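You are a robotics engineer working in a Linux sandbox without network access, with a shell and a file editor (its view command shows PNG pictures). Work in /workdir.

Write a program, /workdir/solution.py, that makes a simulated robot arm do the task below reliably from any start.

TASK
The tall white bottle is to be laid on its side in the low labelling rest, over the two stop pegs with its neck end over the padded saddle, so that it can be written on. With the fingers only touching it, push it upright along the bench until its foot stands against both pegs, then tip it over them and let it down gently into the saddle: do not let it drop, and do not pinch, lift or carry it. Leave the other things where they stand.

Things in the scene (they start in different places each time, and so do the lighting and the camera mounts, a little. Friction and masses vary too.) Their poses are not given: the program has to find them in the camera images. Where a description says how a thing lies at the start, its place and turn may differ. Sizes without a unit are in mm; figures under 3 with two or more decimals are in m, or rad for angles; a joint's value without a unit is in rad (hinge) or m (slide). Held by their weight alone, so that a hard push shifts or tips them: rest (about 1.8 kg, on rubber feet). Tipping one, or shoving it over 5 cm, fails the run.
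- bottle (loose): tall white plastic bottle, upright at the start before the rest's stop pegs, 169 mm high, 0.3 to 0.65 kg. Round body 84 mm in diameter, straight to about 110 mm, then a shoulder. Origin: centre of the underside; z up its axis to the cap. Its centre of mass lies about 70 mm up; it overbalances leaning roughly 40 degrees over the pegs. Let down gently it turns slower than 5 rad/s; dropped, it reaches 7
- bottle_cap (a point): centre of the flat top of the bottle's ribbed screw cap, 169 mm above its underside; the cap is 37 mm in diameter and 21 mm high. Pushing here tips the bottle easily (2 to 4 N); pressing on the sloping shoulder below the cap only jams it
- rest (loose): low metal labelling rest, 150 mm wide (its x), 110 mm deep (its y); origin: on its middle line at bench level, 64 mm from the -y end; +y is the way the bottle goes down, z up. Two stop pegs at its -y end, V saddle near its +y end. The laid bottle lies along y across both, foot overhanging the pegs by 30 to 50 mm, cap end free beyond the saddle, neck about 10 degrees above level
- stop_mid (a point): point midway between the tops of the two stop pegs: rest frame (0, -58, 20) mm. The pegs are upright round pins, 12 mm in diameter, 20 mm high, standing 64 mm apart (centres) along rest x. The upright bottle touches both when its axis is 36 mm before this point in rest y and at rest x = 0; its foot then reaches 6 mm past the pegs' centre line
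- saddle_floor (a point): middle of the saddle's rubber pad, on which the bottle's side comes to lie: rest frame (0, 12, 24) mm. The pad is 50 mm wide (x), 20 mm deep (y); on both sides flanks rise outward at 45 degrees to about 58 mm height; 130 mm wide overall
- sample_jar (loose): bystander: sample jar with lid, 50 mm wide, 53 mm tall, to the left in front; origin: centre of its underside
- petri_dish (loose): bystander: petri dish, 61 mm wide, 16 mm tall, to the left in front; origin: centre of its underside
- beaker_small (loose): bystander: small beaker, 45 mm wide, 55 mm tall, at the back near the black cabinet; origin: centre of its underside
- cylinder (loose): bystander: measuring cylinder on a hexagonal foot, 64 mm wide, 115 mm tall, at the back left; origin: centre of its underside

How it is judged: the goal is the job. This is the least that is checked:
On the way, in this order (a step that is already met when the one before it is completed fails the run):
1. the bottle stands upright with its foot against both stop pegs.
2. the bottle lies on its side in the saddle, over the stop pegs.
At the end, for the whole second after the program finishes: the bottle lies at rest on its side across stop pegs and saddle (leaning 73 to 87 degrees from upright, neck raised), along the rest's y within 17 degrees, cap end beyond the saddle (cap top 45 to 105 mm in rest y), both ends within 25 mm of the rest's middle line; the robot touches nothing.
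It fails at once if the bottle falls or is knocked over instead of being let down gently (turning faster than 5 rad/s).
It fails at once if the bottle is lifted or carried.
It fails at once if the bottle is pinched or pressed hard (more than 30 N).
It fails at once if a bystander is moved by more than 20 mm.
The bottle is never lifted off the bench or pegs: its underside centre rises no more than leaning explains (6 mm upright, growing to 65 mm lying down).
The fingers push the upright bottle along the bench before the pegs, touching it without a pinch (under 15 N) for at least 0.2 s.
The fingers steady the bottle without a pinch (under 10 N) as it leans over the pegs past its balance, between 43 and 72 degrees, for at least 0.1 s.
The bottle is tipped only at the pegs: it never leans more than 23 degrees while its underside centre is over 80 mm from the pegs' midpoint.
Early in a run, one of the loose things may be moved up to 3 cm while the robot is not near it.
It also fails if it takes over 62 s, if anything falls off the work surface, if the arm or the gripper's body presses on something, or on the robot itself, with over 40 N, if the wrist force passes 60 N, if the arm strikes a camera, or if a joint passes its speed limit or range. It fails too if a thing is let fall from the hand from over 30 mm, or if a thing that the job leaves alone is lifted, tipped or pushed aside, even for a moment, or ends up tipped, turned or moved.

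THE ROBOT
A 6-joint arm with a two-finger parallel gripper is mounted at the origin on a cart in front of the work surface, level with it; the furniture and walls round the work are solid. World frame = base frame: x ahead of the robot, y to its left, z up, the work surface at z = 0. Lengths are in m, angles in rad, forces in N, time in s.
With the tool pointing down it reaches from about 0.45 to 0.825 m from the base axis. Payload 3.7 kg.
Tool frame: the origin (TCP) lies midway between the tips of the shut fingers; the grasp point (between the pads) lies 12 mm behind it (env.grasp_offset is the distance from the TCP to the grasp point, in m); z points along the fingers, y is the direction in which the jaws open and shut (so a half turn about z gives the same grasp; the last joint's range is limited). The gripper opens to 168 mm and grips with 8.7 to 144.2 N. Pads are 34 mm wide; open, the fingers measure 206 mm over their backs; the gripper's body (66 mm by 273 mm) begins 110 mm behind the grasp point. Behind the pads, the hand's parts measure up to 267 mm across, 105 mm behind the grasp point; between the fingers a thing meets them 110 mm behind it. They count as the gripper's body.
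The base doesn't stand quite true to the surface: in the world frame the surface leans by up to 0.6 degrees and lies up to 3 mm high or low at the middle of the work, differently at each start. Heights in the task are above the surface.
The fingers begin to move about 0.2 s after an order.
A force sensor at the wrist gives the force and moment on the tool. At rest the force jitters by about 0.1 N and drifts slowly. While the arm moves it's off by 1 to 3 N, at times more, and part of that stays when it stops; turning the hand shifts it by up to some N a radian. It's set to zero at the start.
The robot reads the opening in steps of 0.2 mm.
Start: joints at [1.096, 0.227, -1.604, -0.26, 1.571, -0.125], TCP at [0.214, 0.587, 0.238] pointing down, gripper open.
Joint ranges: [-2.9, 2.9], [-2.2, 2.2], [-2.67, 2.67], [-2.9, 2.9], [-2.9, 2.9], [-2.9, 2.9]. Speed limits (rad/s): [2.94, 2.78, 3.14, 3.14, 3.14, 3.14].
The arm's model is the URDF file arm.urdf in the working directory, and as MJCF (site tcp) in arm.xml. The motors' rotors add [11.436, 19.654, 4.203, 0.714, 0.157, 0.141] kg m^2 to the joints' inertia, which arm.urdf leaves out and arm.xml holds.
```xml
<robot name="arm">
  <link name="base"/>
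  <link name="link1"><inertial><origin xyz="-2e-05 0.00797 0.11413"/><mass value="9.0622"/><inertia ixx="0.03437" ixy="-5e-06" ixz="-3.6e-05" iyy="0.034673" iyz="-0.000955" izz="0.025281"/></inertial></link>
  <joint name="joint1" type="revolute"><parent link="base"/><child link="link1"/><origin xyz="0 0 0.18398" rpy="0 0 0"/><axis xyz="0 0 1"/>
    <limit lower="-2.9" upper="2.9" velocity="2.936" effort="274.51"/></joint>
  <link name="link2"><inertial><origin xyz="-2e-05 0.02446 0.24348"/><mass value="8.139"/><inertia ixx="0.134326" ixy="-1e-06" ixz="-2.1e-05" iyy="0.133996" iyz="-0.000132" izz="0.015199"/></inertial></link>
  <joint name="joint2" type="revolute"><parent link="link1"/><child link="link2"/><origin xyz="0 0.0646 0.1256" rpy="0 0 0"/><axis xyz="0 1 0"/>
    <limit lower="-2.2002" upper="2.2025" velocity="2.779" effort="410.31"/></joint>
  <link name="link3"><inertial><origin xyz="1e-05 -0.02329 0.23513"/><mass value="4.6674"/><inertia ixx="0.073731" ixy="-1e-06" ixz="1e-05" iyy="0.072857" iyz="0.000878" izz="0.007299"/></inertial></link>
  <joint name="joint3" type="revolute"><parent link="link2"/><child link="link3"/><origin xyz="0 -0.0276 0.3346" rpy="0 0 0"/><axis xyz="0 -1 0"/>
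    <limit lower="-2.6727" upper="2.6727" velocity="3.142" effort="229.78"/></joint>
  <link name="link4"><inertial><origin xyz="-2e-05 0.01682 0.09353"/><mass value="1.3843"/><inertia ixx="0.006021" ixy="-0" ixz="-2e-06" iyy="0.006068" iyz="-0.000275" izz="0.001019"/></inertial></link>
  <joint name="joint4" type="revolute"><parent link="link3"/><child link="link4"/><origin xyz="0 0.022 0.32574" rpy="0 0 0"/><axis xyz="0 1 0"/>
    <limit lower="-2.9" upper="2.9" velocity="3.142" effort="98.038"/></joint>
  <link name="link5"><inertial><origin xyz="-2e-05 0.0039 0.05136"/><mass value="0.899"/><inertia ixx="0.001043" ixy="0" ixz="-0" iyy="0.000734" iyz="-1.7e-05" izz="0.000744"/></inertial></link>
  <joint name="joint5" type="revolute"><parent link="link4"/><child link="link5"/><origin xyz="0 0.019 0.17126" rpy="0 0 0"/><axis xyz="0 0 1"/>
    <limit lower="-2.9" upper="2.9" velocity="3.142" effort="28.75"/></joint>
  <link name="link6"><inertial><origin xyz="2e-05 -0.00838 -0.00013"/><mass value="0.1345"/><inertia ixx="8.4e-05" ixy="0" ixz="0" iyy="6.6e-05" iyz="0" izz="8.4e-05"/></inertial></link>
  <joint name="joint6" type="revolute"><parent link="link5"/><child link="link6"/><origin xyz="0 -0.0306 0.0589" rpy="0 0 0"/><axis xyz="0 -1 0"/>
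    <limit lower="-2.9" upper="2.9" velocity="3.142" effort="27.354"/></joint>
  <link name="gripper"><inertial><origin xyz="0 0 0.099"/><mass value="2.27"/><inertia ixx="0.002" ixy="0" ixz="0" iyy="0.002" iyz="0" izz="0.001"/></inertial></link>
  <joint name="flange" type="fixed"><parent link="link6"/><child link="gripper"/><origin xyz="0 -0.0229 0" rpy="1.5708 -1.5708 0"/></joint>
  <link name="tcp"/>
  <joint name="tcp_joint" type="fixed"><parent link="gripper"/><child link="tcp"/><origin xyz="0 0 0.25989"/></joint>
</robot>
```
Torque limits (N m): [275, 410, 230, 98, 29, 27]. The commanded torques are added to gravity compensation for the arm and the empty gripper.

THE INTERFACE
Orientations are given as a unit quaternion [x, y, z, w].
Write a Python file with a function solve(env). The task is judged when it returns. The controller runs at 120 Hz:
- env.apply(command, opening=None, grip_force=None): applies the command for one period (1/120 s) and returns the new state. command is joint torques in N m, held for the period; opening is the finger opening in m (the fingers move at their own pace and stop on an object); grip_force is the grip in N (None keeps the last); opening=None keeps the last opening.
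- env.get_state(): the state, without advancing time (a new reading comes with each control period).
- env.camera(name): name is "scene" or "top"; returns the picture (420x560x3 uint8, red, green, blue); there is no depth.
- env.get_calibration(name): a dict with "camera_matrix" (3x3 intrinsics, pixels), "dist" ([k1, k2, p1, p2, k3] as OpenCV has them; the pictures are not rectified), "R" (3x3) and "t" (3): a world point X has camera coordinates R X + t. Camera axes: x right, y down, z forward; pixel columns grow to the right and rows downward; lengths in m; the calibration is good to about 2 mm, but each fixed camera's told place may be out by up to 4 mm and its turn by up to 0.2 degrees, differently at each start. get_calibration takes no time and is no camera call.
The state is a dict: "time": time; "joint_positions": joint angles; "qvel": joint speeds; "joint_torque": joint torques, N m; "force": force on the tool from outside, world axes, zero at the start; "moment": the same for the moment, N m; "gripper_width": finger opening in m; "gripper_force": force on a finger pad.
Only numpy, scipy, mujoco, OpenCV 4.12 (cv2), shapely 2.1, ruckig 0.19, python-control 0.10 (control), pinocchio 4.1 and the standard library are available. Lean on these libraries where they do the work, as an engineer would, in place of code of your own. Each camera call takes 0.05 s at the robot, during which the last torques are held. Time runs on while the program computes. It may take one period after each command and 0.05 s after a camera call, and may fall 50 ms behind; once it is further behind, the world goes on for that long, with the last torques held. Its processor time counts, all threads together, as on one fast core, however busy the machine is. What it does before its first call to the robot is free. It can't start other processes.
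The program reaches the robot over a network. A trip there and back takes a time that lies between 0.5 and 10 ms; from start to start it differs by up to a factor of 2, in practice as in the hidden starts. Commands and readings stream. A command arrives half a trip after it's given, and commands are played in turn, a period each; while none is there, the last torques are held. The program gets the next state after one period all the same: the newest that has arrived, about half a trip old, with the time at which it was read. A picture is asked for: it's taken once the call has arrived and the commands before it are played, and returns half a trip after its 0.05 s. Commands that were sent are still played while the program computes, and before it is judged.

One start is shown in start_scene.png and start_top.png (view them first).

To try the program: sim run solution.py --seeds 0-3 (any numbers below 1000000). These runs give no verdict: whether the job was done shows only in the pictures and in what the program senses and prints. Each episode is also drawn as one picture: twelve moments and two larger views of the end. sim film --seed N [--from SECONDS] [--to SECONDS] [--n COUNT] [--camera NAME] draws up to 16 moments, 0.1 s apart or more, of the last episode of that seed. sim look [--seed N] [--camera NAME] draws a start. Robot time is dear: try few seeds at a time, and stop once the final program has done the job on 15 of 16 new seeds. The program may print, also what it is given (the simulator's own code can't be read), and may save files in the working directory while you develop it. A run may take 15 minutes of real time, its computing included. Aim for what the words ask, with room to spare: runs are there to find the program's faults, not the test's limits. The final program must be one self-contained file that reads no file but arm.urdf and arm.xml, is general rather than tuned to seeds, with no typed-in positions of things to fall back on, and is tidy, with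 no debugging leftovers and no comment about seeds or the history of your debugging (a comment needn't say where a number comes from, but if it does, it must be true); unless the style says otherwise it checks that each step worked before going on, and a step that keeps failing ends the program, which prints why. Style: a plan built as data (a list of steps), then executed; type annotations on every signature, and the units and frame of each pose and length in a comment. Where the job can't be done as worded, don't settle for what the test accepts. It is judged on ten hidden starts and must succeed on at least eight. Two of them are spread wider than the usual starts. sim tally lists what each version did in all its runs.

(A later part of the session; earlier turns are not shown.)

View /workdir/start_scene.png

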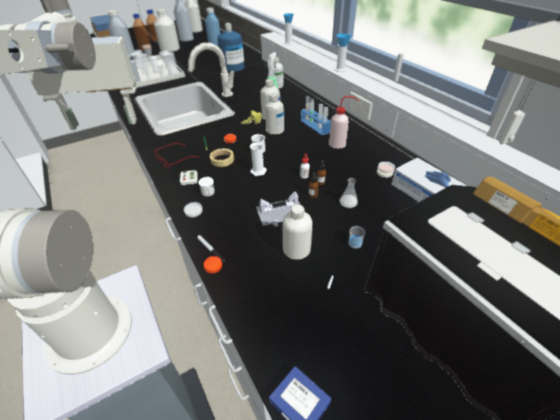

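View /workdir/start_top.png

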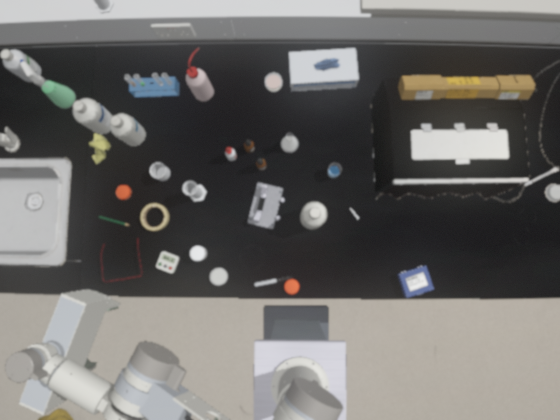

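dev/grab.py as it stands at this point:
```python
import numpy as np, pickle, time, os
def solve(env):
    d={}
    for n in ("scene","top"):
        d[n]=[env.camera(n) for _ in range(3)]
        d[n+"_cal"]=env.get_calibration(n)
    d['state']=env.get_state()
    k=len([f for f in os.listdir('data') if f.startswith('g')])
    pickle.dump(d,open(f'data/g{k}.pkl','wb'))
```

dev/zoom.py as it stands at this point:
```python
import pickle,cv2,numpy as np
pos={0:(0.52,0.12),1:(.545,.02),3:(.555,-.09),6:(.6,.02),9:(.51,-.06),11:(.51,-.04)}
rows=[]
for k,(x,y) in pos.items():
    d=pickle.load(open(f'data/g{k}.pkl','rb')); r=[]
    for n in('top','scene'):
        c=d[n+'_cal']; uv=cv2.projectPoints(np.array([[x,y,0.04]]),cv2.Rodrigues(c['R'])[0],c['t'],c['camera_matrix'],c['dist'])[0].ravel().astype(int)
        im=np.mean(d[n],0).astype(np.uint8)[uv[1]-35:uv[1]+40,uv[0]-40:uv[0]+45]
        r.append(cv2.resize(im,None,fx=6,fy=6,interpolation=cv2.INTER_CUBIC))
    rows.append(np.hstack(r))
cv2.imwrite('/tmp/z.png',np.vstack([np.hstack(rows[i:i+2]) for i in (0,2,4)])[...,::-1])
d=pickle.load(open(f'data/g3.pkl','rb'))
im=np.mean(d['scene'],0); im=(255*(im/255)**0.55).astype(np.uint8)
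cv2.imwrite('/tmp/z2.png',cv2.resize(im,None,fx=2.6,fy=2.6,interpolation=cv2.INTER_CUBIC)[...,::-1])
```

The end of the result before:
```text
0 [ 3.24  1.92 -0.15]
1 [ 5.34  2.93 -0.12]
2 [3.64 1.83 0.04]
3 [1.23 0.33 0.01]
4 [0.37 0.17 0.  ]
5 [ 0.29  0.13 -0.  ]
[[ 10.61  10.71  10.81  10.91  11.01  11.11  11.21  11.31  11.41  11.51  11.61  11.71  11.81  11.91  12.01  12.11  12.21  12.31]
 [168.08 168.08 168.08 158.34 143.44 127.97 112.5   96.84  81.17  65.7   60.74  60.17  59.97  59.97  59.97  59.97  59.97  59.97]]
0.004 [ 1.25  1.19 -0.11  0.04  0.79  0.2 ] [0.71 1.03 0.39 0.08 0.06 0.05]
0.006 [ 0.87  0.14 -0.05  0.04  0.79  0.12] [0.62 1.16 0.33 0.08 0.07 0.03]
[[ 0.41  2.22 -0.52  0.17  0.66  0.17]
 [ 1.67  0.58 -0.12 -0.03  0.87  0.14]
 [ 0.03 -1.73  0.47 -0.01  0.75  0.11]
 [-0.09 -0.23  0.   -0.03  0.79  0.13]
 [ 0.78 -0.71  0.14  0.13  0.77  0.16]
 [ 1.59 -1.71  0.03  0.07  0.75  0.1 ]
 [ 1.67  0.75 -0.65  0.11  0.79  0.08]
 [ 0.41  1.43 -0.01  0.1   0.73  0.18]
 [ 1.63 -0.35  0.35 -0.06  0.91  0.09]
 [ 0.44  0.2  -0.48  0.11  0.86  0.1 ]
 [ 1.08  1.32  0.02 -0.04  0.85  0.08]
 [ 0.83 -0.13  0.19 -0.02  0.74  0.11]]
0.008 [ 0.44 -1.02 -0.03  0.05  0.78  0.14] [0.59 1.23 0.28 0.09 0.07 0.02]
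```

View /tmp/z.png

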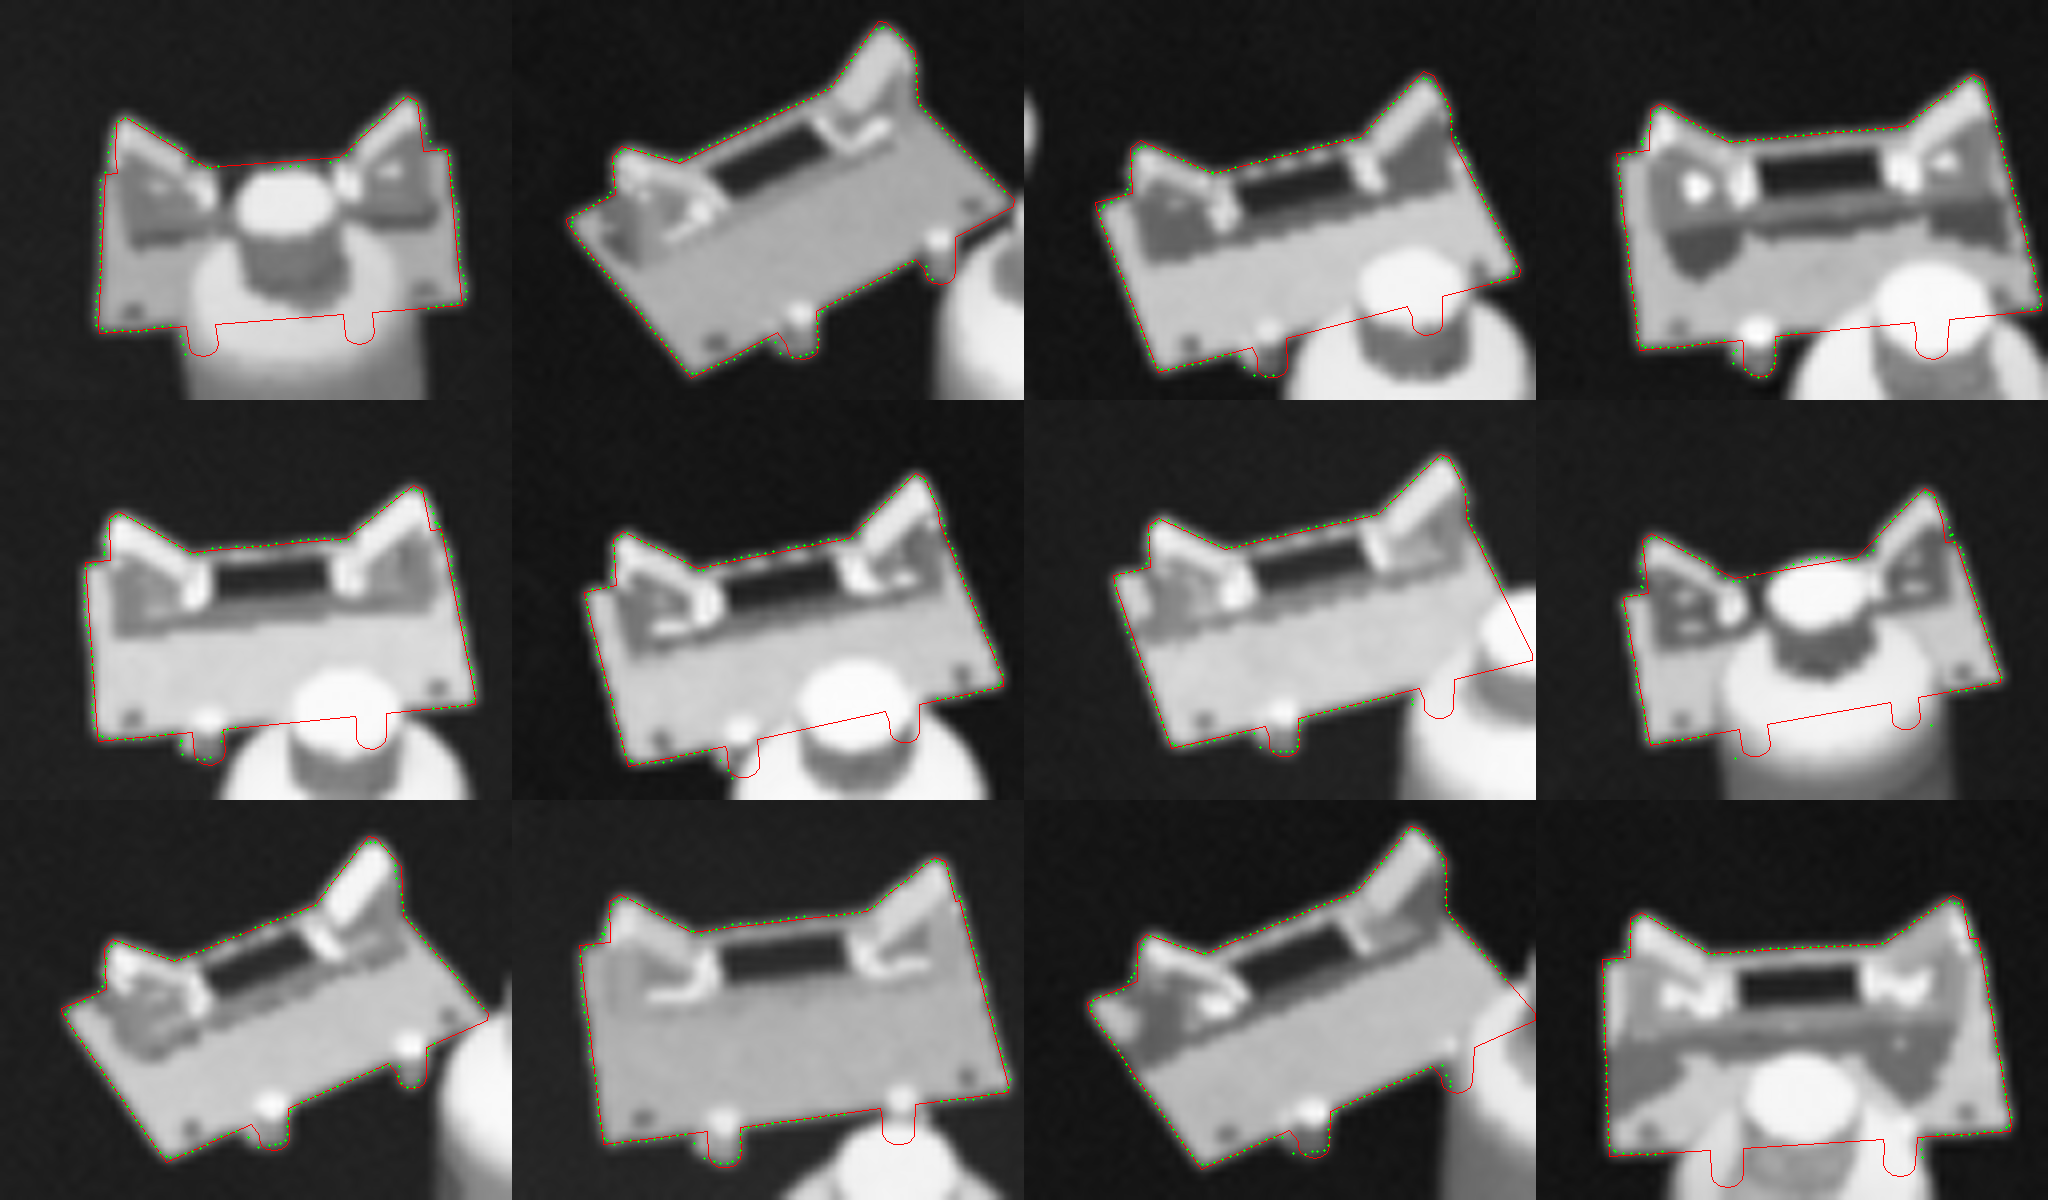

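```bash
cd /workdir; rm -f pics/look_*; cat > solution.py <<'E'
"""Lay the tall white bottle in the labelling rest, with the fingers only touching it.

The open hand straddles the bottle and slides it to the pegs with its rear pad. The fingers then
form a loose cage round the cap: the rear pad tips the bottle, the front pad receives it past its
balance and lowers it into the saddle. Only one pad touches the bottle at any time.

Units: m, rad, N, s; px in pictures. Frames:
  world   the robot's base: x ahead, y to the left, z up, bench at z = 0
  rest    origin on the rest's middle line at bench level, +y the way the bottle goes down, z up
  bottle  origin at the centre of the underside, z up its axis
  tool    origin at the TCP, z along the fingers, y along the jaws' travel
"""
from __future__ import annotations

from dataclasses import dataclass
from typing import Any, Callable, Optional, Sequence

import cv2
import mujoco
import numpy as np
import ruckig
import shapely
from scipy import ndimage
from scipy.interpolate import CubicSpline
from scipy.optimize import least_squares
from scipy.spatial.transform import Rotation

Array = np.ndarray
Solid = list[Array]  # convex pieces, each an (n, 3) array of corners, m
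Y_AXIS, Z_AXIS = np.eye(3)[1:]

# The things (m).
BODY_RADIUS = 0.042
CAP_RADIUS = 0.0185
BOTTLE_HEIGHT = 0.169
PEG_X, PEG_Y, PEG_HEIGHT, PEG_RADIUS = 0.032, -0.058, 0.020, 0.006  # rest frame
SEAT = np.array([0.0, -0.0938, 0.0])  # rest frame: underside of the bottle standing at both pegs

# The hand (m, s).
FULL_OPENING = 0.168
PAD_HALF_WIDTH = 0.017
FINGER_DELAY = 0.2

# Pushing.
HOVER_HEIGHT = 0.21  # m, world z of the fingertips when passing over the bottle
PUSH_HEIGHT = 0.068  # m, world z of the fingertips: above the saddle, with room for the cap
STANDOFF = 0.010  # m, from the rear pad to the bottle before a stroke
GATE = SEAT - 0.022 * Y_AXIS  # m, rest frame: where the bottle is lined up for the last stroke
SEAT_FORCE = 3.5  # N above the sliding drag, which tells that the pegs are reached
SEAT_TOLERANCE = 0.003  # m
BUMP_FORCE = 12.0  # N, stops any move near the things

# Tipping.
CAGE_OPENING = 2 * CAP_RADIUS + 0.010  # m
CAP_OVERLAP = 0.018  # m that the fingertips reach down past the top of the cap
OVERHANG = 0.033  # m, bottle z at which the pegs carry the laid bottle
CAUGHT_LEAN = np.radians(52)  # from upright: well past the balance
LAID_LEAN = np.radians(80)  # from upright: a little beyond where the saddle takes the weight
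# The hand leans with the bottle, then rights itself so that its body stays above the bystanders.
HAND_TILT = CubicSpline(np.radians([0, 20, 40, 52, 66, 80]), np.radians([0, 20, 38, 42, 36, 25]))


class StepFailed(Exception):
    """A step did not have its effect; the message says what was seen."""


def require(condition: bool, reason: str) -> None:
    if not condition:
        raise StepFailed(reason)


# ---------------------------------------------------------------------------------- geometry


@dataclass(frozen=True)
class Pose:
    """A frame within a parent frame: its origin (m) and its orientation."""

    position: Array
    rotation: Rotation

    def __matmul__(self, child: Pose) -> Pose:
        return Pose(self.to_parent(child.position), self.rotation * child.rotation)

    def to_parent(self, points: Array) -> Array:
        return self.rotation.apply(points) + self.position

    def to_local(self, points: Array) -> Array:
        return self.rotation.apply(points - self.position, inverse=True)

    def shifted(self, offset: Array) -> Pose:
        """Moved by `offset` (m, parent frame)."""
        return Pose(self.position + offset, self.rotation)

    def carry(self, solid: Solid) -> Solid:
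        return [self.to_parent(piece) for piece in solid]

    def blend(self, other: Pose, share: float) -> Pose:
        turn = (other.rotation * self.rotation.inv()).as_rotvec()
        return Pose(self.position + share * (other.position - self.position),
                    Rotation.from_rotvec(share * turn) * self.rotation)

    @property
    def yaw(self) -> float:
        """Turn (rad) of the x axis about the parent's z."""
        x_axis = self.rotation.as_matrix()[:, 0]
        return float(np.arctan2(x_axis[1], x_axis[0]))


def on_bench(x: float, y: float, yaw: float = 0.0) -> Pose:
    """An upright frame at (x, y) m, turned by `yaw` rad."""
    return Pose(np.array([x, y, 0.0]), Rotation.from_rotvec(yaw * Z_AXIS))


def box(xs: Sequence[float], ys: Sequence[float], zs: Sequence[float]) -> Array:
    return np.array([[x, y, z] for x in xs for y in ys for z in zs])


def turned(profile: Sequence[tuple[float, float]], sides: int = 32) -> Array:
    """Corners of a solid of revolution about z, from (radius, z) pairs in m."""
    angles = np.linspace(0, 2 * np.pi, sides, endpoint=False)
    return np.array([[r * np.cos(a), r * np.sin(a), z] for r, z in profile for a in angles])


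def rest_solid() -> Solid:
    """Plate, pegs and saddle flanks (m, rest frame)."""
    pieces = [box((-0.075, 0.075), (-0.048, 0.046), (0.002, 0.006))]
    flank = ((0.025, 0.006), (0.025, 0.024), (0.059, 0.058), (0.063, 0.055), (0.065, 0.006))
    for side in (-1, 1):
        x = side * PEG_X
        pieces.append(turned([(PEG_RADIUS, 0), (PEG_RADIUS, PEG_HEIGHT)], 12) + [x, PEG_Y, 0])
        pieces.append(box((x - 0.005, x + 0.005), (PEG_Y, -0.04), (0.002, 0.006)))
        pieces.append(np.array([[side * u, y, z] for u, z in flank for y in (0.002, 0.022)]))
    return pieces


def hand_solid(opening: float) -> Solid:
    """Wrist, body and fingers (m, tool frame) at an `opening` in m."""
    pieces = [turned([(0.045, -0.36), (0.045, -0.25)], 12),
              box((-0.033, 0.033), (-0.137, 0.137), (-0.26, -0.116))]
    for side in (-1, 1):
        ys = (side * opening / 2, side * (opening / 2 + 0.021))
        pieces.append(box((-PAD_HALF_WIDTH, PAD_HALF_WIDTH), ys, (-0.12, 0.0)))
    return pieces


REST = rest_solid()
BOTTLE = [  # m, bottle frame: body with shoulder, and cap
    turned([(0.040, 0), (BODY_RADIUS, 0.003), (BODY_RADIUS, 0.11), (0.038, 0.123), (0.028, 0.136),
            (0.016, 0.144)]),
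    turned([(CAP_RADIUS, 0.14), (CAP_RADIUS, BOTTLE_HEIGHT)]),
]
PEG_REACH = 0.032  # m, bottle y of the line where its side touches the pegs' tops


def over_pegs(lean: float, overhang: float, sideways: float = 0.0, heading: float = 0.0) -> Pose:
    """The bottle (rest frame) leaning `lean` rad on the pegs, which touch it `overhang` m from its
    foot; it may lie `sideways` m off the middle line and be turned `heading` rad from rest y."""
    touch_y = np.interp(lean, (0.0, LAID_LEAN), (SEAT[1] + PEG_REACH, PEG_Y - 0.001))
    pivot = Pose(np.array([sideways, touch_y, PEG_HEIGHT]), Rotation.from_euler("ZX", [heading, -lean]))
    return pivot.shifted(pivot.rotation.apply([0.0, -PEG_REACH, -overhang]))


def expected_overhang(lean: float) -> float:
    """Overhang (m) at `lean` rad: the foot's rim slides back along the bench, then lifts off it."""
    on_rim = (PEG_HEIGHT - (BODY_RADIUS - PEG_REACH) * np.sin(lean)) / np.cos(lean)
    return float((on_rim ** -8 + OVERHANG ** -8) ** (-1 / 8))  # the lesser, without a kink


def hand_down(tilt: float = 0.0, swing: float = 0.0) -> Rotation:
    """Fingers down, jaws along y; the wrist leans `tilt` rad to +y and `swing` rad to -x."""
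    return Rotation.from_euler("YX", [-swing, np.pi - tilt])


def cage_pose(lean: float, opening: float) -> Pose:
    """TCP (rest frame) that goes with the bottle at `lean` rad. Whatever the `opening` (m), the
    front pad keeps its place beside the cap."""
    bottle = over_pegs(lean, expected_overhang(lean))
    cap_edge = bottle.to_parent(np.array([0.0, CAP_RADIUS, BOTTLE_HEIGHT]))
    hand = hand_down(tilt=float(HAND_TILT(lean)))
    play = (CAGE_OPENING / 2 - CAP_RADIUS) * np.cos(min(lean / CAUGHT_LEAN, 1.0) * np.pi / 2) ** 2
    return Pose(cap_edge + hand.apply([0.0, opening / 2 - play, CAP_OVERLAP]), hand)


def push_pose(bottle: Array, heading: float, gap: float) -> Pose:
    """TCP (world) with the open hand round the bottle standing at `bottle` (m, world) and the rear
    pad `gap` m behind it, for a push along world y turned by `heading` rad. Far out, the hand leans
    towards the robot, which keeps its body off the furniture at the back of the bench."""
    swing = np.radians(np.interp(bottle[0], (0.56, 0.66), (0.0, 20.0)))
    offset = [0.0, FULL_OPENING / 2 - BODY_RADIUS - gap, PUSH_HEIGHT + PAD_HALF_WIDTH * np.sin(swing)]
    return on_bench(*bottle[:2], heading) @ Pose(np.array(offset), hand_down(swing=swing))


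# ------------------------------------------------------------------------------------ vision


class View:
    """One picture with its calibration. `offset` (m, world) is this camera's known error: it sees
    a world point as if it lay that much further."""

    def __init__(self, picture: Array, calibration: dict[str, Array], offset: Array) -> None:
        self.grey = picture.max(axis=2).astype(np.float32)
        self.calibration = calibration
        self.offset = offset

    def project(self, points: Array) -> Array:
        """Pixels (column, row) of world points (m)."""
        k1, k2, p1, p2, k3 = self.calibration["dist"]
        seen = (points + self.offset) @ self.calibration["R"].T + self.calibration["t"]
        x, y = seen[..., 0] / seen[..., 2], seen[..., 1] / seen[..., 2]
        r2 = x * x + y * y
        radial = 1 + r2 * (k1 + r2 * (k2 + r2 * k3))
        bent = np.stack([x * radial + 2 * p1 * x * y + p2 * (r2 + 2 * x * x),
                         y * radial + 2 * p2 * x * y + p1 * (r2 + 2 * y * y)], axis=-1)
        matrix = self.calibration["camera_matrix"]
        return bent @ matrix[:2, :2].T + matrix[:2, 2]

    def brightness(self, pixels: Array) -> Array:
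        return ndimage.map_coordinates(self.grey, [pixels[..., 1], pixels[..., 0]], order=1, mode="nearest")

    def outline(self, solid: Solid) -> shapely.Geometry:
        """Silhouette (px) of a solid given in the world frame."""
        return shapely.union_all([shapely.linestrings(self.project(p)).convex_hull for p in solid])

    def edges(self, solid: Solid, hidden: shapely.Geometry, reach: float) -> tuple[Array, int]:
        """Where the picture falls from a bright thing to the dark bench within `reach` px of the
        solid's outline, outside `hidden`: the points (px), and how many places were tried."""
        ring = self.outline(solid).exterior
        points = shapely.get_coordinates(shapely.line_interpolate_point(ring, np.arange(0, ring.length)))
        along = np.roll(points, -1, axis=0) - np.roll(points, 1, axis=0)
        outward = along[:, ::-1] * ([1, -1] if ring.is_ccw else [-1, 1])
        outward /= np.linalg.norm(outward, axis=1, keepdims=True)
        visible = ~shapely.contains_xy(hidden, *points.T)
        points, outward = points[visible], outward[visible]
        if len(points) == 0:
            return points, 0

        pitch, span = 0.25, 8  # px between samples; samples to either side of an edge
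        offsets = np.arange(-reach - pitch * span, reach + pitch * (span + 0.5), pitch)
        level = np.sqrt(self.brightness(points[:, None] + offsets[:, None] * outward[:, None]))
        inside, outside = level[:, :-2 * span], level[:, 2 * span:]
        fall = -ndimage.gaussian_filter1d(level, 1.5, axis=1, order=1)[:, span:-span]
        bench = np.percentile(level[:, -1], 40)
        fall[(inside - outside < 1.2) | (outside > bench + 0.3 * (inside - outside))] = 0
        best = fall.argmax(axis=1)
        found = (best > 0) & (best < fall.shape[1] - 1)
        return (points + offsets[span + best, None] * outward)[found], len(points)


@dataclass(frozen=True)
class Match:
    """A model fitted to pictures."""

    values: Array  # the model's parameters, m and rad
    agreeing: int  # outline points that lie on an edge in the picture
    tried: int  # outline points that were not hidden

    @property
    def good(self) -> bool:
        return self.agreeing >= max(25, 0.5 * self.tried)


def match(views: Sequence[View], model: Callable[[Array], Solid], guess: Sequence[float],
          spread: Sequence[float], clutter: Solid, reaches: Sequence[float] = (5, 2.5, 1.5)) -> Match:
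    """Fit the outline of `model(values)` (world frame) to the pictures, starting from `guess`,
    which is good to about `spread`. Outline that meets `clutter` (world frame) is left out."""
    hidden = [view.outline(clutter).buffer(2.0) for view in views]

    def values_of(x: Array) -> Array:
        return np.add(guess, x[:-1] * spread)

    def misses(x: Array) -> Array:
        """Edge distances (px) from the outline grown by the blur x[-1], then a weak prior."""
        solid, rows = model(values_of(x)), []
        for view, (points, _) in zip(views, edges):
            outline = view.outline(solid)
            sign = np.where(shapely.contains_xy(outline, *points.T), -1, 1)
            rows.append(sign * shapely.distance(outline.boundary, shapely.points(points)) - x[-1])
        return np.concatenate(rows + [0.3 * x[:-1], [x[-1] - 0.4]])

    x = np.zeros(len(guess) + 1)
    for reach in reaches:
        edges = [view.edges(model(values_of(x)), mask, reach) for view, mask in zip(views, hidden)]
        fit = least_squares(misses, x, loss="cauchy", f_scale=0.5, ftol=1e-2, max_nfev=8)
        x = fit.x
    agreeing = int(np.sum(np.abs(fit.fun[:-len(x)]) < 0.7))
    return Match(values_of(x), agreeing, sum(tried for _, tried in edges))


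def match_rest(view: View, guess: Pose, clutter: Solid) -> Match:
    """Values: the rest's world x, y (m) and yaw (rad)."""
    return match([view], lambda v: on_bench(*v).carry(REST), [*guess.position[:2], guess.yaw],
                 (0.01, 0.01, 0.1), clutter)


def match_standing_bottle(view: View, guess: Array, clutter: Solid) -> Match:
    """Values: the bottle's world x, y (m)."""
    return match([view], lambda v: on_bench(*v).carry(BOTTLE), guess[:2], (0.01, 0.01), clutter)


CELL = 0.004  # m, grid of the coarse search


def grid(xs: tuple[float, float], ys: tuple[float, float], z: float) -> Array:
    """Points (m) of a level grid, indexed [x, y]."""
    x, y = np.meshgrid(np.arange(*xs, CELL), np.arange(*ys, CELL), indexing="ij")
    return np.stack([x, y, np.full_like(x, z)], axis=-1)


def best_place(view: View, area: Array, template: Array) -> tuple[float, Array]:
    """Best correlation of `template` with the picture sampled on `area`, and its point in `area`."""
    scores = cv2.matchTemplate(np.sqrt(view.brightness(view.project(area))),
                               template.astype(np.float32), cv2.TM_CCOEFF_NORMED)
    row, column = np.unravel_index(scores.argmax(), scores.shape)
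    return float(scores.max()), area[row + template.shape[0] // 2, column + template.shape[1] // 2]


def spot_rest(top: View) -> Pose:
    """Rough pose (world) of the rest: a bright plate with pegs and a dark pad, anywhere in reach."""
    area = grid((0.30, 0.90), (-0.45, 0.50), 0.01)
    patch = grid((-0.096, 0.097), (-0.096, 0.097), 0.0)
    pegs = shapely.multipoints([(-PEG_X, PEG_Y), (PEG_X, PEG_Y)]).buffer(1.4 * PEG_RADIUS)
    bright = (shapely.box(-0.076, -0.049, 0.076, 0.047) | pegs) - shapely.box(-0.025, 0.002, 0.025, 0.022)
    candidates = []
    for yaw in np.radians(np.arange(-180, 180, 6)):
        local = on_bench(0, 0, yaw).to_local(patch.reshape(-1, 3))
        template = shapely.contains_xy(bright, *local.T[:2]).reshape(patch.shape[:2])
        candidates.append((*best_place(top, area, template), yaw))
    _, place, yaw = max(candidates, key=lambda candidate: candidate[0])
    return on_bench(*place[:2], yaw)


def spot_bottle(top: View, rest: Pose) -> Array:
    """Rough place (m, world) of the bottle: a bright disc on the pegs' side of the rest."""
    strip = grid((-0.16, 0.16), (-0.38, -0.03), 0.08)
    area = rest.to_parent(strip.reshape(-1, 3)).reshape(strip.shape)
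    disc = np.linalg.norm(grid((-0.056, 0.057), (-0.056, 0.057), 0.0), axis=-1) < BODY_RADIUS + 0.002
    return best_place(top, area, disc)[1] * [1, 1, 0]


# ----------------------------------------------------------------------------------- the arm


class Arm:
    """Computed-torque tracking of joint and TCP paths."""

    PERIOD = 1 / 120  # s
    BANDWIDTH = np.array([18.0, 18.0, 18.0, 22.0, 24.0, 22.0])  # rad/s
    FRICTION = np.array([2.2, 3.6, 2.5, 0.8, 0.25, 0.2])  # N m, a cautious share of the joints' own

    def __init__(self, env: Any) -> None:
        self.model = mujoco.MjModel.from_xml_path("arm.xml")
        self.model.opt.gravity[:] = 0  # the robot compensates gravity itself
        self.data = mujoco.MjData(self.model)
        self.env = env
        self.state = env.get_state()
        self.target = np.array(self.state["joint_positions"])  # rad
        self.target_speed = np.zeros(6)  # rad/s
        self.integral = np.zeros(6)  # rad/s^2
        self.opening = FULL_OPENING  # m, as ordered
        self.force = np.zeros(3)  # N, world, smoothed

    def tcp_at(self, joints: Array) -> Pose:
        self.data.qpos[:] = joints
        mujoco.mj_kinematics(self.model, self.data)
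        return Pose(self.data.site("tcp").xpos.copy(),
                    Rotation.from_matrix(self.data.site("tcp").xmat.reshape(3, 3)))

    @property
    def tcp(self) -> Pose:
        """The measured TCP (world)."""
        return self.tcp_at(self.state["joint_positions"])

    @property
    def tcp_target(self) -> Pose:
        """The commanded TCP (world)."""
        return self.tcp_at(self.target)

    def joints_for(self, goal: Pose) -> Array:
        """Joint angles (rad) for the TCP `goal` (world), by Newton's method from the target."""
        joints, jacobian = self.target.copy(), np.zeros((6, 6))
        for _ in range(60):
            pose = self.tcp_at(joints)
            error = np.r_[goal.position - pose.position, (goal.rotation * pose.rotation.inv()).as_rotvec()]
            if np.abs(error).max() < 1e-8:
                break
            mujoco.mj_comPos(self.model, self.data)
            mujoco.mj_jacSite(self.model, self.data, jacobian[:3], jacobian[3:], 0)
            step = np.linalg.solve(jacobian, error)
            joints += step / max(1.0, np.abs(step).max() / 0.2)
        in_range = np.all(np.abs(joints) < self.model.jnt_range[:, 1] - 0.05)
        require(in_range and np.abs(error).max() < 1e-4, f"{goal.position.round(3)} is out of reach")
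        return joints

    def tick(self, target: Array) -> None:
        """Drive the joints towards `target` (rad) for one period."""
        speed = (target - self.target) / self.PERIOD
        error = self.target - self.state["joint_positions"]
        self.integral += 4.0 * self.BANDWIDTH ** 2 * error * self.PERIOD
        self.data.qpos[:], self.data.qvel[:] = self.state["joint_positions"], speed
        self.data.qacc[:] = ((speed - self.target_speed) / self.PERIOD + self.BANDWIDTH ** 2 * error
                             + 1.6 * self.BANDWIDTH * (self.target_speed - self.state["qvel"]) + self.integral)
        mujoco.mj_inverse(self.model, self.data)
        torque = self.data.qfrc_inverse + self.FRICTION * np.tanh(speed / 0.005)
        self.target, self.target_speed = target, speed
        self.state = self.env.apply(torque, opening=self.opening)
        self.force += 0.15 * (self.state["force"] - self.force)

    def hold(self, duration: float) -> None:
        for _ in range(round(duration / self.PERIOD)):
            self.tick(self.target)

    def timing(self, start: Array, end: Array, speed: float, acceleration: float) -> ruckig.Trajectory:
        """A jerk-limited move from rest to rest."""
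        count = len(start)
        request, trajectory = ruckig.InputParameter(count), ruckig.Trajectory(count)
        request.current_position, request.target_position = list(start), list(end)
        request.max_velocity, request.max_acceleration = [speed] * count, [acceleration] * count
        request.max_jerk = [6 * acceleration] * count
        request.synchronization = ruckig.Synchronization.Phase
        ruckig.Ruckig(count).calculate(request, trajectory)
        return trajectory

    def travel(self, joints: Array) -> None:
        """Move through free space to `joints` (rad)."""
        trajectory = self.timing(self.target, joints, 1.2, 2.0)
        for time in np.arange(0, trajectory.duration + self.PERIOD, self.PERIOD):
            self.tick(np.array(trajectory.at_time(time)[0]))

    def follow(self, path: Callable[[float], Pose], duration: float,
               until: Optional[Callable[[Array], bool]] = None,
               opening: Optional[Callable[[float], float]] = None) -> bool:
        """Lead the TCP along `path` (share 0..1 -> world pose), taking `duration` s plus a short
        ramp. `opening` (share -> m) moves the fingers in step. Ends early, returning True, once
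        `until` accepts the change in force (N, world). A bump fails the step."""
        trajectory = self.timing(np.zeros(1), np.ones(1), 1 / duration, 4 / duration)
        tare = self.force.copy()
        lead = FINGER_DELAY if opening else 0.0
        for time in np.arange(-lead, trajectory.duration + self.PERIOD, self.PERIOD):
            if opening:
                self.opening = opening(trajectory.at_time(max(time + lead, 0.0))[0][0])
            self.tick(self.joints_for(path(trajectory.at_time(max(time, 0.0))[0][0])))
            load = self.force - tare
            bumped = np.linalg.norm(load) > BUMP_FORCE
            if bumped or (until and until(load)):
                self.brake()
                require(not bumped, f"the hand met {np.linalg.norm(load):.0f} N")
                return True
        return False

    def brake(self) -> None:
        for _ in range(12):
            self.tick(self.target + 0.7 * self.target_speed * self.PERIOD)

    def glide(self, goal: Pose, speed: float, until: Optional[Callable[[Array], bool]] = None) -> bool:
        """Move the TCP straight to `goal` (world) at `speed` m/s; see `follow`."""
        start = self.tcp_target
        turn = (goal.rotation * start.rotation.inv()).magnitude()
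        duration = max(np.linalg.norm(goal.position - start.position) / speed, turn / 0.5, 0.25)
        return self.follow(lambda share: start.blend(goal, share), duration, until)

    def set_opening(self, opening: float) -> None:
        """Move the fingers to `opening` (m) and wait for them."""
        self.opening = opening
        for _ in range(25):
            if abs(self.state["gripper_width"] - opening) < 0.001:
                return
            self.hold(0.1)
        raise StepFailed(f"the fingers stopped at {1000 * self.state['gripper_width']:.0f} mm")

    def photograph(self, names: Sequence[str]) -> list[Array]:
        """Pictures taken at a standstill. No torque is left on, so that the joints' friction holds
        the arm while they are studied."""
        self.hold(0.2)
        self.state = self.env.apply(np.zeros(6), opening=self.opening)
        self.integral[:] = 0
        return [self.env.camera(name) for name in names]


# ----------------------------------------------------------------------------------- the job


class Job:
    """What is known of the scene, with the actions and checks that the plan is made of."""

    def __init__(self, env: Any) -> None:
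        self.arm = Arm(env)
        self.lookout = self.arm.target.copy()  # rad: the start leaves both cameras a clear view
        self.calibration = {name: env.get_calibration(name) for name in ("top", "scene")}
        self.offset = {name: np.zeros(3) for name in self.calibration}  # m, world; see View
        self.rest: Pose  # world
        self.bottle: Array  # m, world: centre of the standing bottle's underside
        self.heading = 0.0  # rad: the direction of the push, from world y
        self.drags: list[float] = []  # N, felt while the bottle slid freely
        self.touched_pegs = False

    def look(self, *names: str) -> list[View]:
        pictures = self.arm.photograph(names)
        return [View(p, self.calibration[n], self.offset[n]) for p, n in zip(pictures, names)]

    def hand(self) -> Solid:
        """The hand where it is now (world)."""
        return self.arm.tcp.carry(hand_solid(self.arm.state["gripper_width"]))

    def standing_bottle(self) -> Solid:
        """The upright bottle where it is believed to be (world)."""
        return on_bench(*self.bottle[:2]).carry(BOTTLE)

    def survey(self) -> None:
        """Find the rest and the bottle afresh, splitting the difference between the cameras."""
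        self.offset = {name: np.zeros(3) for name in self.calibration}
        top, scene = self.look("top", "scene")
        from_top = match_rest(top, spot_rest(top), [])
        require(from_top.good, "the top camera does not find the rest")
        rest = on_bench(*from_top.values)
        bottle = match_standing_bottle(top, spot_bottle(top, rest), rest.carry(REST))
        require(bottle.good, "the top camera does not find the bottle standing before the pegs")
        from_scene = match_rest(scene, rest, on_bench(*bottle.values).carry(BOTTLE))
        require(from_scene.good, "the scene camera does not confirm the rest")

        self.rest = on_bench(*(from_top.values + from_scene.values) / 2)
        self.offset["top"] = rest.position - self.rest.position
        self.offset["scene"] = -self.offset["top"]
        self.bottle = np.r_[bottle.values, 0.0] - self.offset["top"]

    def track_bottle(self, scene: View) -> None:
        """Correct the standing bottle's place, looking under the hand."""
        seen = match_standing_bottle(scene, self.bottle, self.hand() + self.rest.carry(REST))
        require(seen.good, "the bottle is not standing where it should")
        self.bottle = np.r_[seen.values, 0.0]

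    def leaning_bottle(self, names: Sequence[str], lean: float) -> tuple[float, Pose]:
        """Measure the bottle expected at `lean` rad on the pegs: its lean, and its pose (rest frame)."""
        seen = match(self.look(*names), lambda v: (self.rest @ over_pegs(*v)).carry(BOTTLE),
                     (lean, expected_overhang(lean), 0.0, 0.0), (0.1, 0.01, 0.002, 0.05),
                     self.hand() + self.rest.carry(REST))
        require(seen.good, f"the bottle is not seen leaning about {np.degrees(lean):.0f} deg on the pegs")
        return float(seen.values[0]), over_pegs(*seen.values)

    def heading_to(self, goal: Array, limit: float) -> float:
        """Push direction (rad from world y) to `goal` (m, rest frame), within `limit` rad of rest y."""
        x, y, _ = goal - self.rest.to_local(self.bottle)
        return self.rest.yaw + float(np.clip(np.arctan2(-x, max(y, 1e-3)), -limit, limit))

    def stroke(self, goal: Array, limit: float, overrun: float, speed: float) -> bool:
        """Push the bottle at `speed` m/s towards `goal` (m, rest frame) and up to `overrun` m past
        it, then step back. True if something stopped the bottle on the way."""
        self.heading = self.heading_to(goal, limit)
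        forward = on_bench(0, 0, self.heading).to_parent(Y_AXIS)
        start = self.bottle
        length = float((self.rest.to_parent(goal) - start) @ forward)
        free_length = float((self.rest.to_parent(SEAT) - start) @ forward) - 0.010

        def advance() -> float:
            """How far (m) the rear pad has come past the bottle's first place."""
            return float((self.arm.tcp.position - touching) @ forward)

        def blocked(load: Array) -> bool:
            push = float(-load @ forward)
            if 0.005 < advance() < free_length:
                self.drags.append(push)
            return push > (np.median(self.drags) if len(self.drags) > 20 else 4.0) + SEAT_FORCE

        touching = push_pose(start, self.heading, 0.0).position
        self.arm.glide(push_pose(start, self.heading, STANDOFF), 0.05)
        self.arm.hold(0.2)
        stopped = self.arm.glide(push_pose(start + (length + overrun) * forward, self.heading, 0.0), speed, blocked)
        self.bottle = start + max(advance(), 0.0) * forward
        self.arm.glide(push_pose(self.bottle, self.heading, STANDOFF), 0.05)
        return stopped

    # Each action is followed by the check that it worked.

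    def hover(self) -> None:
        if not np.allclose(self.arm.target, self.lookout, atol=1e-3):
            self.arm.travel(self.lookout)
        self.survey()
        self.heading = self.heading_to(GATE, np.radians(45))
        above = push_pose(self.bottle, self.heading, STANDOFF).shifted((HOVER_HEIGHT - PUSH_HEIGHT) * Z_AXIS)
        self.arm.travel(self.arm.joints_for(above))

    def check_nothing_moved(self) -> None:
        scene, = self.look("scene")
        surveyed = self.bottle
        self.track_bottle(scene)
        require(np.linalg.norm(self.bottle - surveyed) < 0.008, "the bottle has been moved")
        rest = match_rest(scene, self.rest, self.hand() + self.standing_bottle())
        shift = np.linalg.norm(rest.values[:2] - self.rest.position[:2])
        require(rest.good and shift < 0.003, "the rest has been moved")

    def straddle(self) -> None:
        self.arm.glide(push_pose(self.bottle, self.heading, STANDOFF), 0.12)

    def check_standing(self) -> None:
        self.track_bottle(*self.look("scene"))

    def line_up(self) -> None:
        if self.rest.to_local(self.bottle)[1] < GATE[1] - 0.003:
            self.stroke(GATE, np.radians(45), 0.0, 0.035)

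    def check_lined_up(self) -> None:
        self.check_standing()
        x, y, _ = SEAT - self.rest.to_local(self.bottle)
        require(y < 0.035 and abs(x) < 0.015, f"the bottle is {1000 * x:.0f}, {1000 * y:.0f} mm from the pegs")

    def seat(self) -> None:
        self.touched_pegs = self.stroke(SEAT, np.radians(30), 0.016, 0.010)

    def check_seated(self) -> None:
        """Once seated, the touch tells the pegs' place along rest y better than the cameras do."""
        felt = self.rest.to_local(self.bottle) - SEAT
        self.check_standing()
        seen = self.rest.to_local(self.bottle) - SEAT
        require(self.touched_pegs, "the pegs were not felt")
        require(abs(seen[0]) < SEAT_TOLERANCE and abs(seen[1]) < 2 * SEAT_TOLERANCE,
                f"the bottle stopped {1000 * seen[0]:.0f}, {1000 * seen[1]:.0f} mm from its seat")
        correction = self.rest.rotation.apply(felt[1] * Y_AXIS)
        self.rest = self.rest.shifted(correction)
        self.bottle = self.bottle + correction
        self.offset = {name: offset - correction for name, offset in self.offset.items()}

    def cage(self) -> None:
        self.arm.glide(self.rest @ cage_pose(0.0, CAGE_OPENING), 0.08)
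        self.arm.set_opening(CAGE_OPENING)

    def check_caged(self) -> None:
        self.check_standing()
        off = np.linalg.norm(self.rest.to_local(self.bottle) - SEAT)
        require(off < 2.5 * SEAT_TOLERANCE, f"the bottle stands {1000 * off:.0f} mm from its seat")

    def tip(self) -> None:
        self.arm.follow(lambda share: self.rest @ cage_pose(share * CAUGHT_LEAN, CAGE_OPENING), 5.0)

    def check_caught(self) -> None:
        lean, _ = self.leaning_bottle(["scene"], CAUGHT_LEAN)
        require(abs(lean - CAUGHT_LEAN) < np.radians(10), f"the bottle leans {np.degrees(lean):.0f} deg")

    def free_rear_finger(self) -> None:
        def opening(share: float) -> float:
            return CAGE_OPENING + share * (FULL_OPENING - CAGE_OPENING)

        self.arm.follow(lambda share: self.rest @ cage_pose(CAUGHT_LEAN, opening(share)), 2.5, opening=opening)

    def check_open(self) -> None:
        self.arm.set_opening(FULL_OPENING)

    def let_down(self) -> None:
        def lean(share: float) -> float:
            return CAUGHT_LEAN + share * (LAID_LEAN - CAUGHT_LEAN)

        self.arm.follow(lambda share: self.rest @ cage_pose(lean(share), FULL_OPENING), 4.5)
        self.arm.glide(self.arm.tcp_target.shifted(self.rest.rotation.apply(0.014 * Y_AXIS)), 0.012)

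    def check_down(self) -> None:
        lean, _ = self.leaning_bottle(["scene"], LAID_LEAN)
        require(lean > np.radians(70), f"the bottle still leans only {np.degrees(lean):.0f} deg")

    def withdraw(self) -> None:
        self.arm.glide(self.arm.tcp_target.shifted(0.17 * Z_AXIS), 0.10)
        self.arm.travel(self.lookout)

    def check_laid(self) -> None:
        lean, bottle = self.leaning_bottle(["top", "scene"], LAID_LEAN)
        foot, cap = 1000 * bottle.position, 1000 * bottle.to_parent(BOTTLE_HEIGHT * Z_AXIS)  # mm, rest frame
        report = (f"the bottle leans {np.degrees(lean):.0f} deg, foot at x {foot[0]:.0f}, y {foot[1]:.0f} mm, "
                  f"cap at x {cap[0]:.0f}, y {cap[1]:.0f} mm in the rest's frame")
        require(73 < np.degrees(lean) < 87 and 45 < cap[1] < 105 and max(abs(foot[0]), abs(cap[0])) < 25, report)
        print(report)


@dataclass(frozen=True)
class Step:
    name: str
    action: Callable[[Job], None]
    check: Callable[[Job], None]
    tries: int = 1


PLAN = [
    Step("find the things and hover over the bottle", Job.hover, Job.check_nothing_moved, tries=3),
    Step("lower the open hand round the bottle", Job.straddle, Job.check_standing),
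    Step("line the bottle up before the pegs", Job.line_up, Job.check_lined_up, tries=3),
    Step("push its foot against both pegs", Job.seat, Job.check_seated, tries=3),
    Step("cage the cap loosely", Job.cage, Job.check_caged),
    Step("tip it past its balance onto the front pad", Job.tip, Job.check_caught),
    Step("draw the rear finger away", Job.free_rear_finger, Job.check_open),
    Step("let it down into the saddle", Job.let_down, Job.check_down),
    Step("withdraw the hand", Job.withdraw, Job.check_laid),
]


def perform(step: Step, job: Job) -> bool:
    for attempt in range(1, step.tries + 1):
        try:
            step.action(job)
            step.check(job)
            return True
        except StepFailed as failure:
            print(f"'{step.name}', try {attempt} of {step.tries}: {failure}")
    return False


def solve(env: Any) -> None:
    cv2.setNumThreads(1)
    job = Job(env)
    for step in PLAN:
        if not perform(step, job):
            print(f"Stopped: could not {step.name}.")
            break
    else:
        print("Done: the bottle lies in the rest.")
    job.arm.brake()
    job.arm.photograph([])
E
cat > dev/offline.py <<'E'
import sys,pickle,time,numpy as np,cv2
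sys.path.insert(0,'.')
import solution as S
cv2.setNumThreads(1)
np.set_printoptions(precision=1,suppress=True,linewidth=170)
Z=np.zeros(3)
for k in range(12):
    d=pickle.load(open(f'data/g{k}.pkl','rb')); t0=time.time()
    T,C=[S.View(d[n][0],d[n+'_cal'],Z) for n in('top','scene')]
    r0=S.spot_rest(T); t1=time.time(); r=S.match_rest(T,r0,[]); R=S.on_bench(*r.values); b0=S.spot_bottle(T,R); b=S.match_standing_bottle(T,b0,R.carry(S.REST))
    q=S.match_rest(C,R,S.on_bench(*b.values).carry(S.BOTTLE)); Q=S.on_bench(*q.values); c=S.match_standing_bottle(C,np.r_[b.values,0]+Q.position-R.position,Q.carry(S.REST))
    print(k,r.values*[1e3,1e3,57.3],(r.values-[*r0.position[:2],r0.yaw])*[1e3,1e3,57.3],(b.values-b0[:2])*1e3,(q.values-r.values)*[1e3,1e3,57.3],'rel',(R.to_local(np.r_[b.values,0])-S.SEAT)[:2]*1e3,(c.values-q.values[:2]-b.values+r.values[:2])*1e3,[f'{m.agreeing}/{m.tried}' for m in(r,b,q,c)],round(t1-t0,2),round(time.time()-t1,2))
d=pickle.load(open('data/g3.pkl','rb'))
for s in range(100,148):
    T=S.View(cv2.imread(f'data/w{s}.png'),d['top_cal'],Z)
    r=S.match_rest(T,S.spot_rest(T),[]); R=S.on_bench(*r.values); b=S.match_standing_bottle(T,S.spot_bottle(T,R),R.carry(S.REST))
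    print(s,r.values*[1e3,1e3,57.3],b.values*1e3,(R.to_local(np.r_[b.values,0])-S.SEAT)[:2]*1e3,[f'{m.agreeing}/{m.tried}' for m in(r,b)])
for l in range(0,81,10):
    p=S.cage_pose(np.radians(l),S.CAGE_OPENING if l<52 else .168); print(l,p.position*1e3,np.degrees(S.HAND_TILT(np.radians(l))).round(1),round(S.expected_overhang(np.radians(l))*1e3,1), S.over_pegs(np.radians(l),S.expected_overhang(np.radians(l))).position*1e3, 1e3*p.carry(S.hand_solid(.168))[1][:,2].min())
E
python dev/offline.py
```

```text
0 [519.7 176.5 -22.5] [-0.3  2.5  1.5] [0.3 0.3] [-1.4  6.7 -0.2] rel [ 12.2 -65.8] [-0.5 -1.7] ['132/154', '81/81', '92/106', '83/83'] 0.2 0.11
1 [543.2  75.6   7.1] [-0.8  1.6  1.1] [-2.9  4.4] [ 4.8 -4.4 -0.3] rel [ -6.4 -89.5] [-1.4 -0.4] ['134/155', '83/86', '137/144', '119/139'] 0.15 0.11
2 [498.6 114.7  -4.3] [-1.4  0.7  1.7] [-0.6  0.3] [-0.8  0.1  0.3] rel [-16.6 -90. ] [0.2 1.7] ['122/153', '82/82', '115/131', '108/108'] 0.15 0.09
3 [568.4 -33.7 -20.1] [ 0.4  0.3 -2.1] [-0.  -1.6] [-5.8  2.  -0. ] rel [  4.5 -75.7] [ 0.1 -0. ] ['134/153', '85/87', '132/142', '116/117'] 0.15 0.1
4 [560.1  81.4 -20.6] [ 0.1 -0.6 -2.6] [-1.   2.7] [2.  3.2 0.2] rel [  6.1 -92. ] [-0.2 -1.1] ['131/155', '76/85', '116/139', '99/118'] 0.15 0.11
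5 [556.   94.8 -14. ] [ 0.   0.8 -2. ] [-0.5  1.5] [1.7 0.2 0.1] rel [-16.9 -92.9] [-0.  -0.1] ['129/152', '77/83', '123/130', '102/111'] 0.16 0.1
6 [601.4  71.6 -11. ] [1.4 1.6 1. ] [-2.1  3.3] [ 1.9  6.5 -0.6] rel [ 21.3 -79.3] [-1.3 -0.8] ['131/151', '77/84', '126/133', '111/123'] 0.15 0.09
7 [537.3 219.9 -15.7] [1.3 1.9 2.3] [-1.1  1.8] [-2.4  1.7 -0.2] rel [ -9.6 -68.7] [ 0.3 -0.5] ['127/155', '81/81', '94/95', '83/83'] 0.15 0.11
8 [549.9 116.2   1.8] [-2.1 -1.8  1.8] [-2.9  2.6] [4.4 1.2 0.5] rel [ 17.2 -91.5] [-1.3  0.4] ['123/153', '75/85', '138/153', '120/137'] 0.15 0.11
9 [524.7  -0.1 -18.2] [ 0.7 -2.1 -0.2] [-1.2  6. ] [ 2.7  4.3 -0.6] rel [   1.  -104.9] [-0.4  0.1] ['132/152', '86/86', '152/168', '135/147'] 0.16 0.11
10 [591.9  54.2   1.3] [-0.1  0.2  1.3] [-6.   4.5] [-6.3  3.4  0.3] rel [ 10.1 -65.5] [-0.8 -0.9] ['126/153', '84/86', '138/146', '116/129'] 0.16 0.11
11 [524.9  14.9 -21.9] [0.9 0.9 2.1] [-0.7  2.7] [ 0.4 -2.   0.2] rel [-13.7 -63.9] [-0.8 -0.1] ['136/156', '87/87', '122/128', '100/103'] 0.15 0.1
100 [647.8 159.7 -21.6] [602.7 -12.1] [ 21.3 -82.5] ['130/151', '79/83']
101 [646.3 104.2  -4.2] [627.2 -53.9] [ -7.6 -65.3] ['128/151', '84/85']
102 [573.6 110.9 -13.8] [537.1 -67.3] [  6.9 -88. ] ['131/152', '82/83']
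103 [554.   11.7   3.9] [ 582.6 -187. ] [  15.  -106.4] ['123/153', '87/87']
104 [560.1  33.6 -19.1] [ 500.7 -123.3] [ -4.7 -73.9] ['133/152', '84/84']
105 [480.9 182.9  -6.9] [452.9 -10.7] [  -4.4 -101.7] ['127/152', '80/80']
106 [620.   17.5  -8.6] [ 610.4 -182.6] [  20.4 -105.5] ['131/152', '82/88']
107 [642.9 173.4   0.2] [643.5 -28. ] [  -0.2 -107.6] ['118/151', '84/85']
108 [623.7 131.4 -12.2] [571.7 -64.2] [  -9.6 -108.4] ['131/151', '78/83']
109 [587.3 185.4 -12.5] [551.2  -7.8] [   6.6 -102.6] ['126/151', '77/82']
110 [540.  112.7  -7. ] [509.4 -46.5] [-10.9 -67.9] ['126/152', '82/82']
111 [615.6 152.   -2.3] [617.2 -49.2] [   9.8 -107.2] ['131/151', '84/84']
112 [527.   92.3 -22.4] [442.7 -69.8] [-16.3 -88.1] ['124/152', '82/82']
113 [546.   42.7  -3.4] [ 534.2 -112.8] [ -2.6 -62.2] ['131/153', '79/84']
114 [501.4  49.6  -1. ] [ 502.9 -123.9] [  4.7 -79.6] ['130/153', '77/84']
115 [558.   11.8   3. ] [ 548.1 -189.1] [ -20.5 -106.3] ['123/153', '79/87']
116 [604.7 109.2   7.2] [626.6 -64.5] [ -0.2 -81.4] ['131/152', '76/85']
117 [548.4 -61.7 -11.7] [ 509.5 -248.9] [ -0.2 -97.4] ['132/153', '82/89']
118 [511.6 131.6 -16. ] [455.1 -65.1] [   0.  -110.9] ['126/152', '82/82']
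119 [624.7 148.5 -18.4] [571.1 -49.2] [  11.4 -110.7] ['127/151', '83/83']
120 [657.6  59.1  -2.1] [ 654.3 -117.6] [  3.3 -82.9] ['130/152', '86/87']
121 [547.7  94.2  -4.5] [539.6 -71.4] [  4.8 -71.9] ['129/152', '83/83']
122 [511.  126.1 -16.3] [473.8 -51.3] [ 14.1 -87. ] ['131/152', '81/81']
123 [651.   64.5 -17.2] [591.5 -88.8] [-11.5 -70.2] ['131/151', '85/85']
124 [511.5  83.   -0.5] [518.9 -76.5] [  8.8 -65.7] ['122/153', '83/83']
125 [543.7 -28.7 -17.5] [ 476.7 -183.7] [-17.4 -74.2] ['136/153', '74/86']
126 [601.3 190.6   8.5] [614.   -9.7] [ -16.9 -106.2] ['126/151', '76/84']
127 [618.5 106.7   6. ] [627.4 -69.6] [ -9.6 -82.4] ['131/152', '84/85']
128 [519.7  48.8 -10. ] [ 471.6 -121.8] [-17.6 -82.5] ['127/153', '82/84']
129 [526.7 -27.2   5. ] [ 552.9 -190.8] [ 11.9 -71.4] ['133/153', '81/87']
130 [507.2 -46.8  -9.9] [ 486.  -226.3] [ 10.1 -86.7] ['134/154', '81/88']
131 [628.3  57.5 -18.3] [564.7 -85.7] [-15.5 -62.1] ['127/152', '81/84']
132 [493.6 108.5   5.4] [521.2 -64.6] [ 11.2 -81.1] ['130/152', '82/82']
133 [594.2 139.1  -4.4] [581.7 -56.2] [   2.5 -101.9] ['132/152', '82/84']
134 [531.   59.9   1.7] [ 526.  -107.7] [-10.1 -73.6] ['127/153', '78/84']
135 [592.7 175.7   8.4] [609.9 -19.3] [ -11.3 -101.6] ['130/152', '81/84']
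136 [535.9 -21.6 -11.4] [ 514.1 -201.5] [ 14.  -86.9] ['134/153', '77/87']
137 [498.5 127.4  -3.3] [487.8 -55.1] [ -0. -89.] ['129/152', '82/82']
138 [655.6  47.8   7. ] [ 691.1 -125.8] [ 14.2 -82.8] ['130/152', '86/88']
139 [537.9 185.2 -20.7] [482.6  -9.8] [  17.3 -108.1] ['132/152', '80/80']
140 [514.1  47.8 -15.7] [ 470.  -123.6] [  3.9 -83.1] ['133/153', '84/84']
141 [639.2 177.8 -17. ] [590.6   9.5] [  2.8 -81.4] ['131/151', '79/83']
142 [611.7 119.3   7.2] [644.2 -37.5] [ 12.5 -65.8] ['131/152', '80/85']
143 [542.4 241.5  -2.1] [544.5  81.2] [  7.9 -66.4] ['129/152', '82/82']
144 [595.5  76.7 -19.7] [ 517.9 -110. ] [ -10.  -108.2] ['131/152', '75/84']
145 [626.5 138.8 -16. ] [594.1 -30. ] [ 15.4 -77.4] ['130/151', '82/83']
146 [511.  -21.7 -12.2] [ 484.1 -218.2] [  15.3 -104. ] ['136/153', '87/88']
147 [577.8  87.1  -5.5] [ 569.8 -103.6] [ 10.5 -96.8] ['133/152', '77/85']
0 [  0.  -93.8 151. ] 0.0 20.0 [  0.  -93.8   0. ] 267.0450459728134
10 [  0.  -70.2 155.9] 9.4 18.5 [  0.  -96.2   7.3] 247.8809036672684
20 [  0.  -47.1 156.8] 20.0 17.6 [  0.  -97.2  14.4] 218.971649368754
30 [  0.  -24.3 153.4] 30.1 17.3 [  0.  -97.1  21. ] 185.09295841394822
40 [  0.   -2.6 144.5] 38.0 17.7 [  0.  -96.3  27. ] 151.53908134101616
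50 [  0.   16.6 128.9] 41.9 19.2 [  0.  -95.3  32.2] 123.72487935505993
60 [  0.  -15.7 144.8] 39.7 22.5 [  0.  -95.2  36.4] 146.43404634356114
70 [  0.  -12.9 111.1] 33.0 29.2 [  0.  -97.7  40.1] 133.87532429230927
80 [  0.  -11.1  76.1] 25.0 33.0 [  0.  -97.   45.8] 123.33779172257385
```

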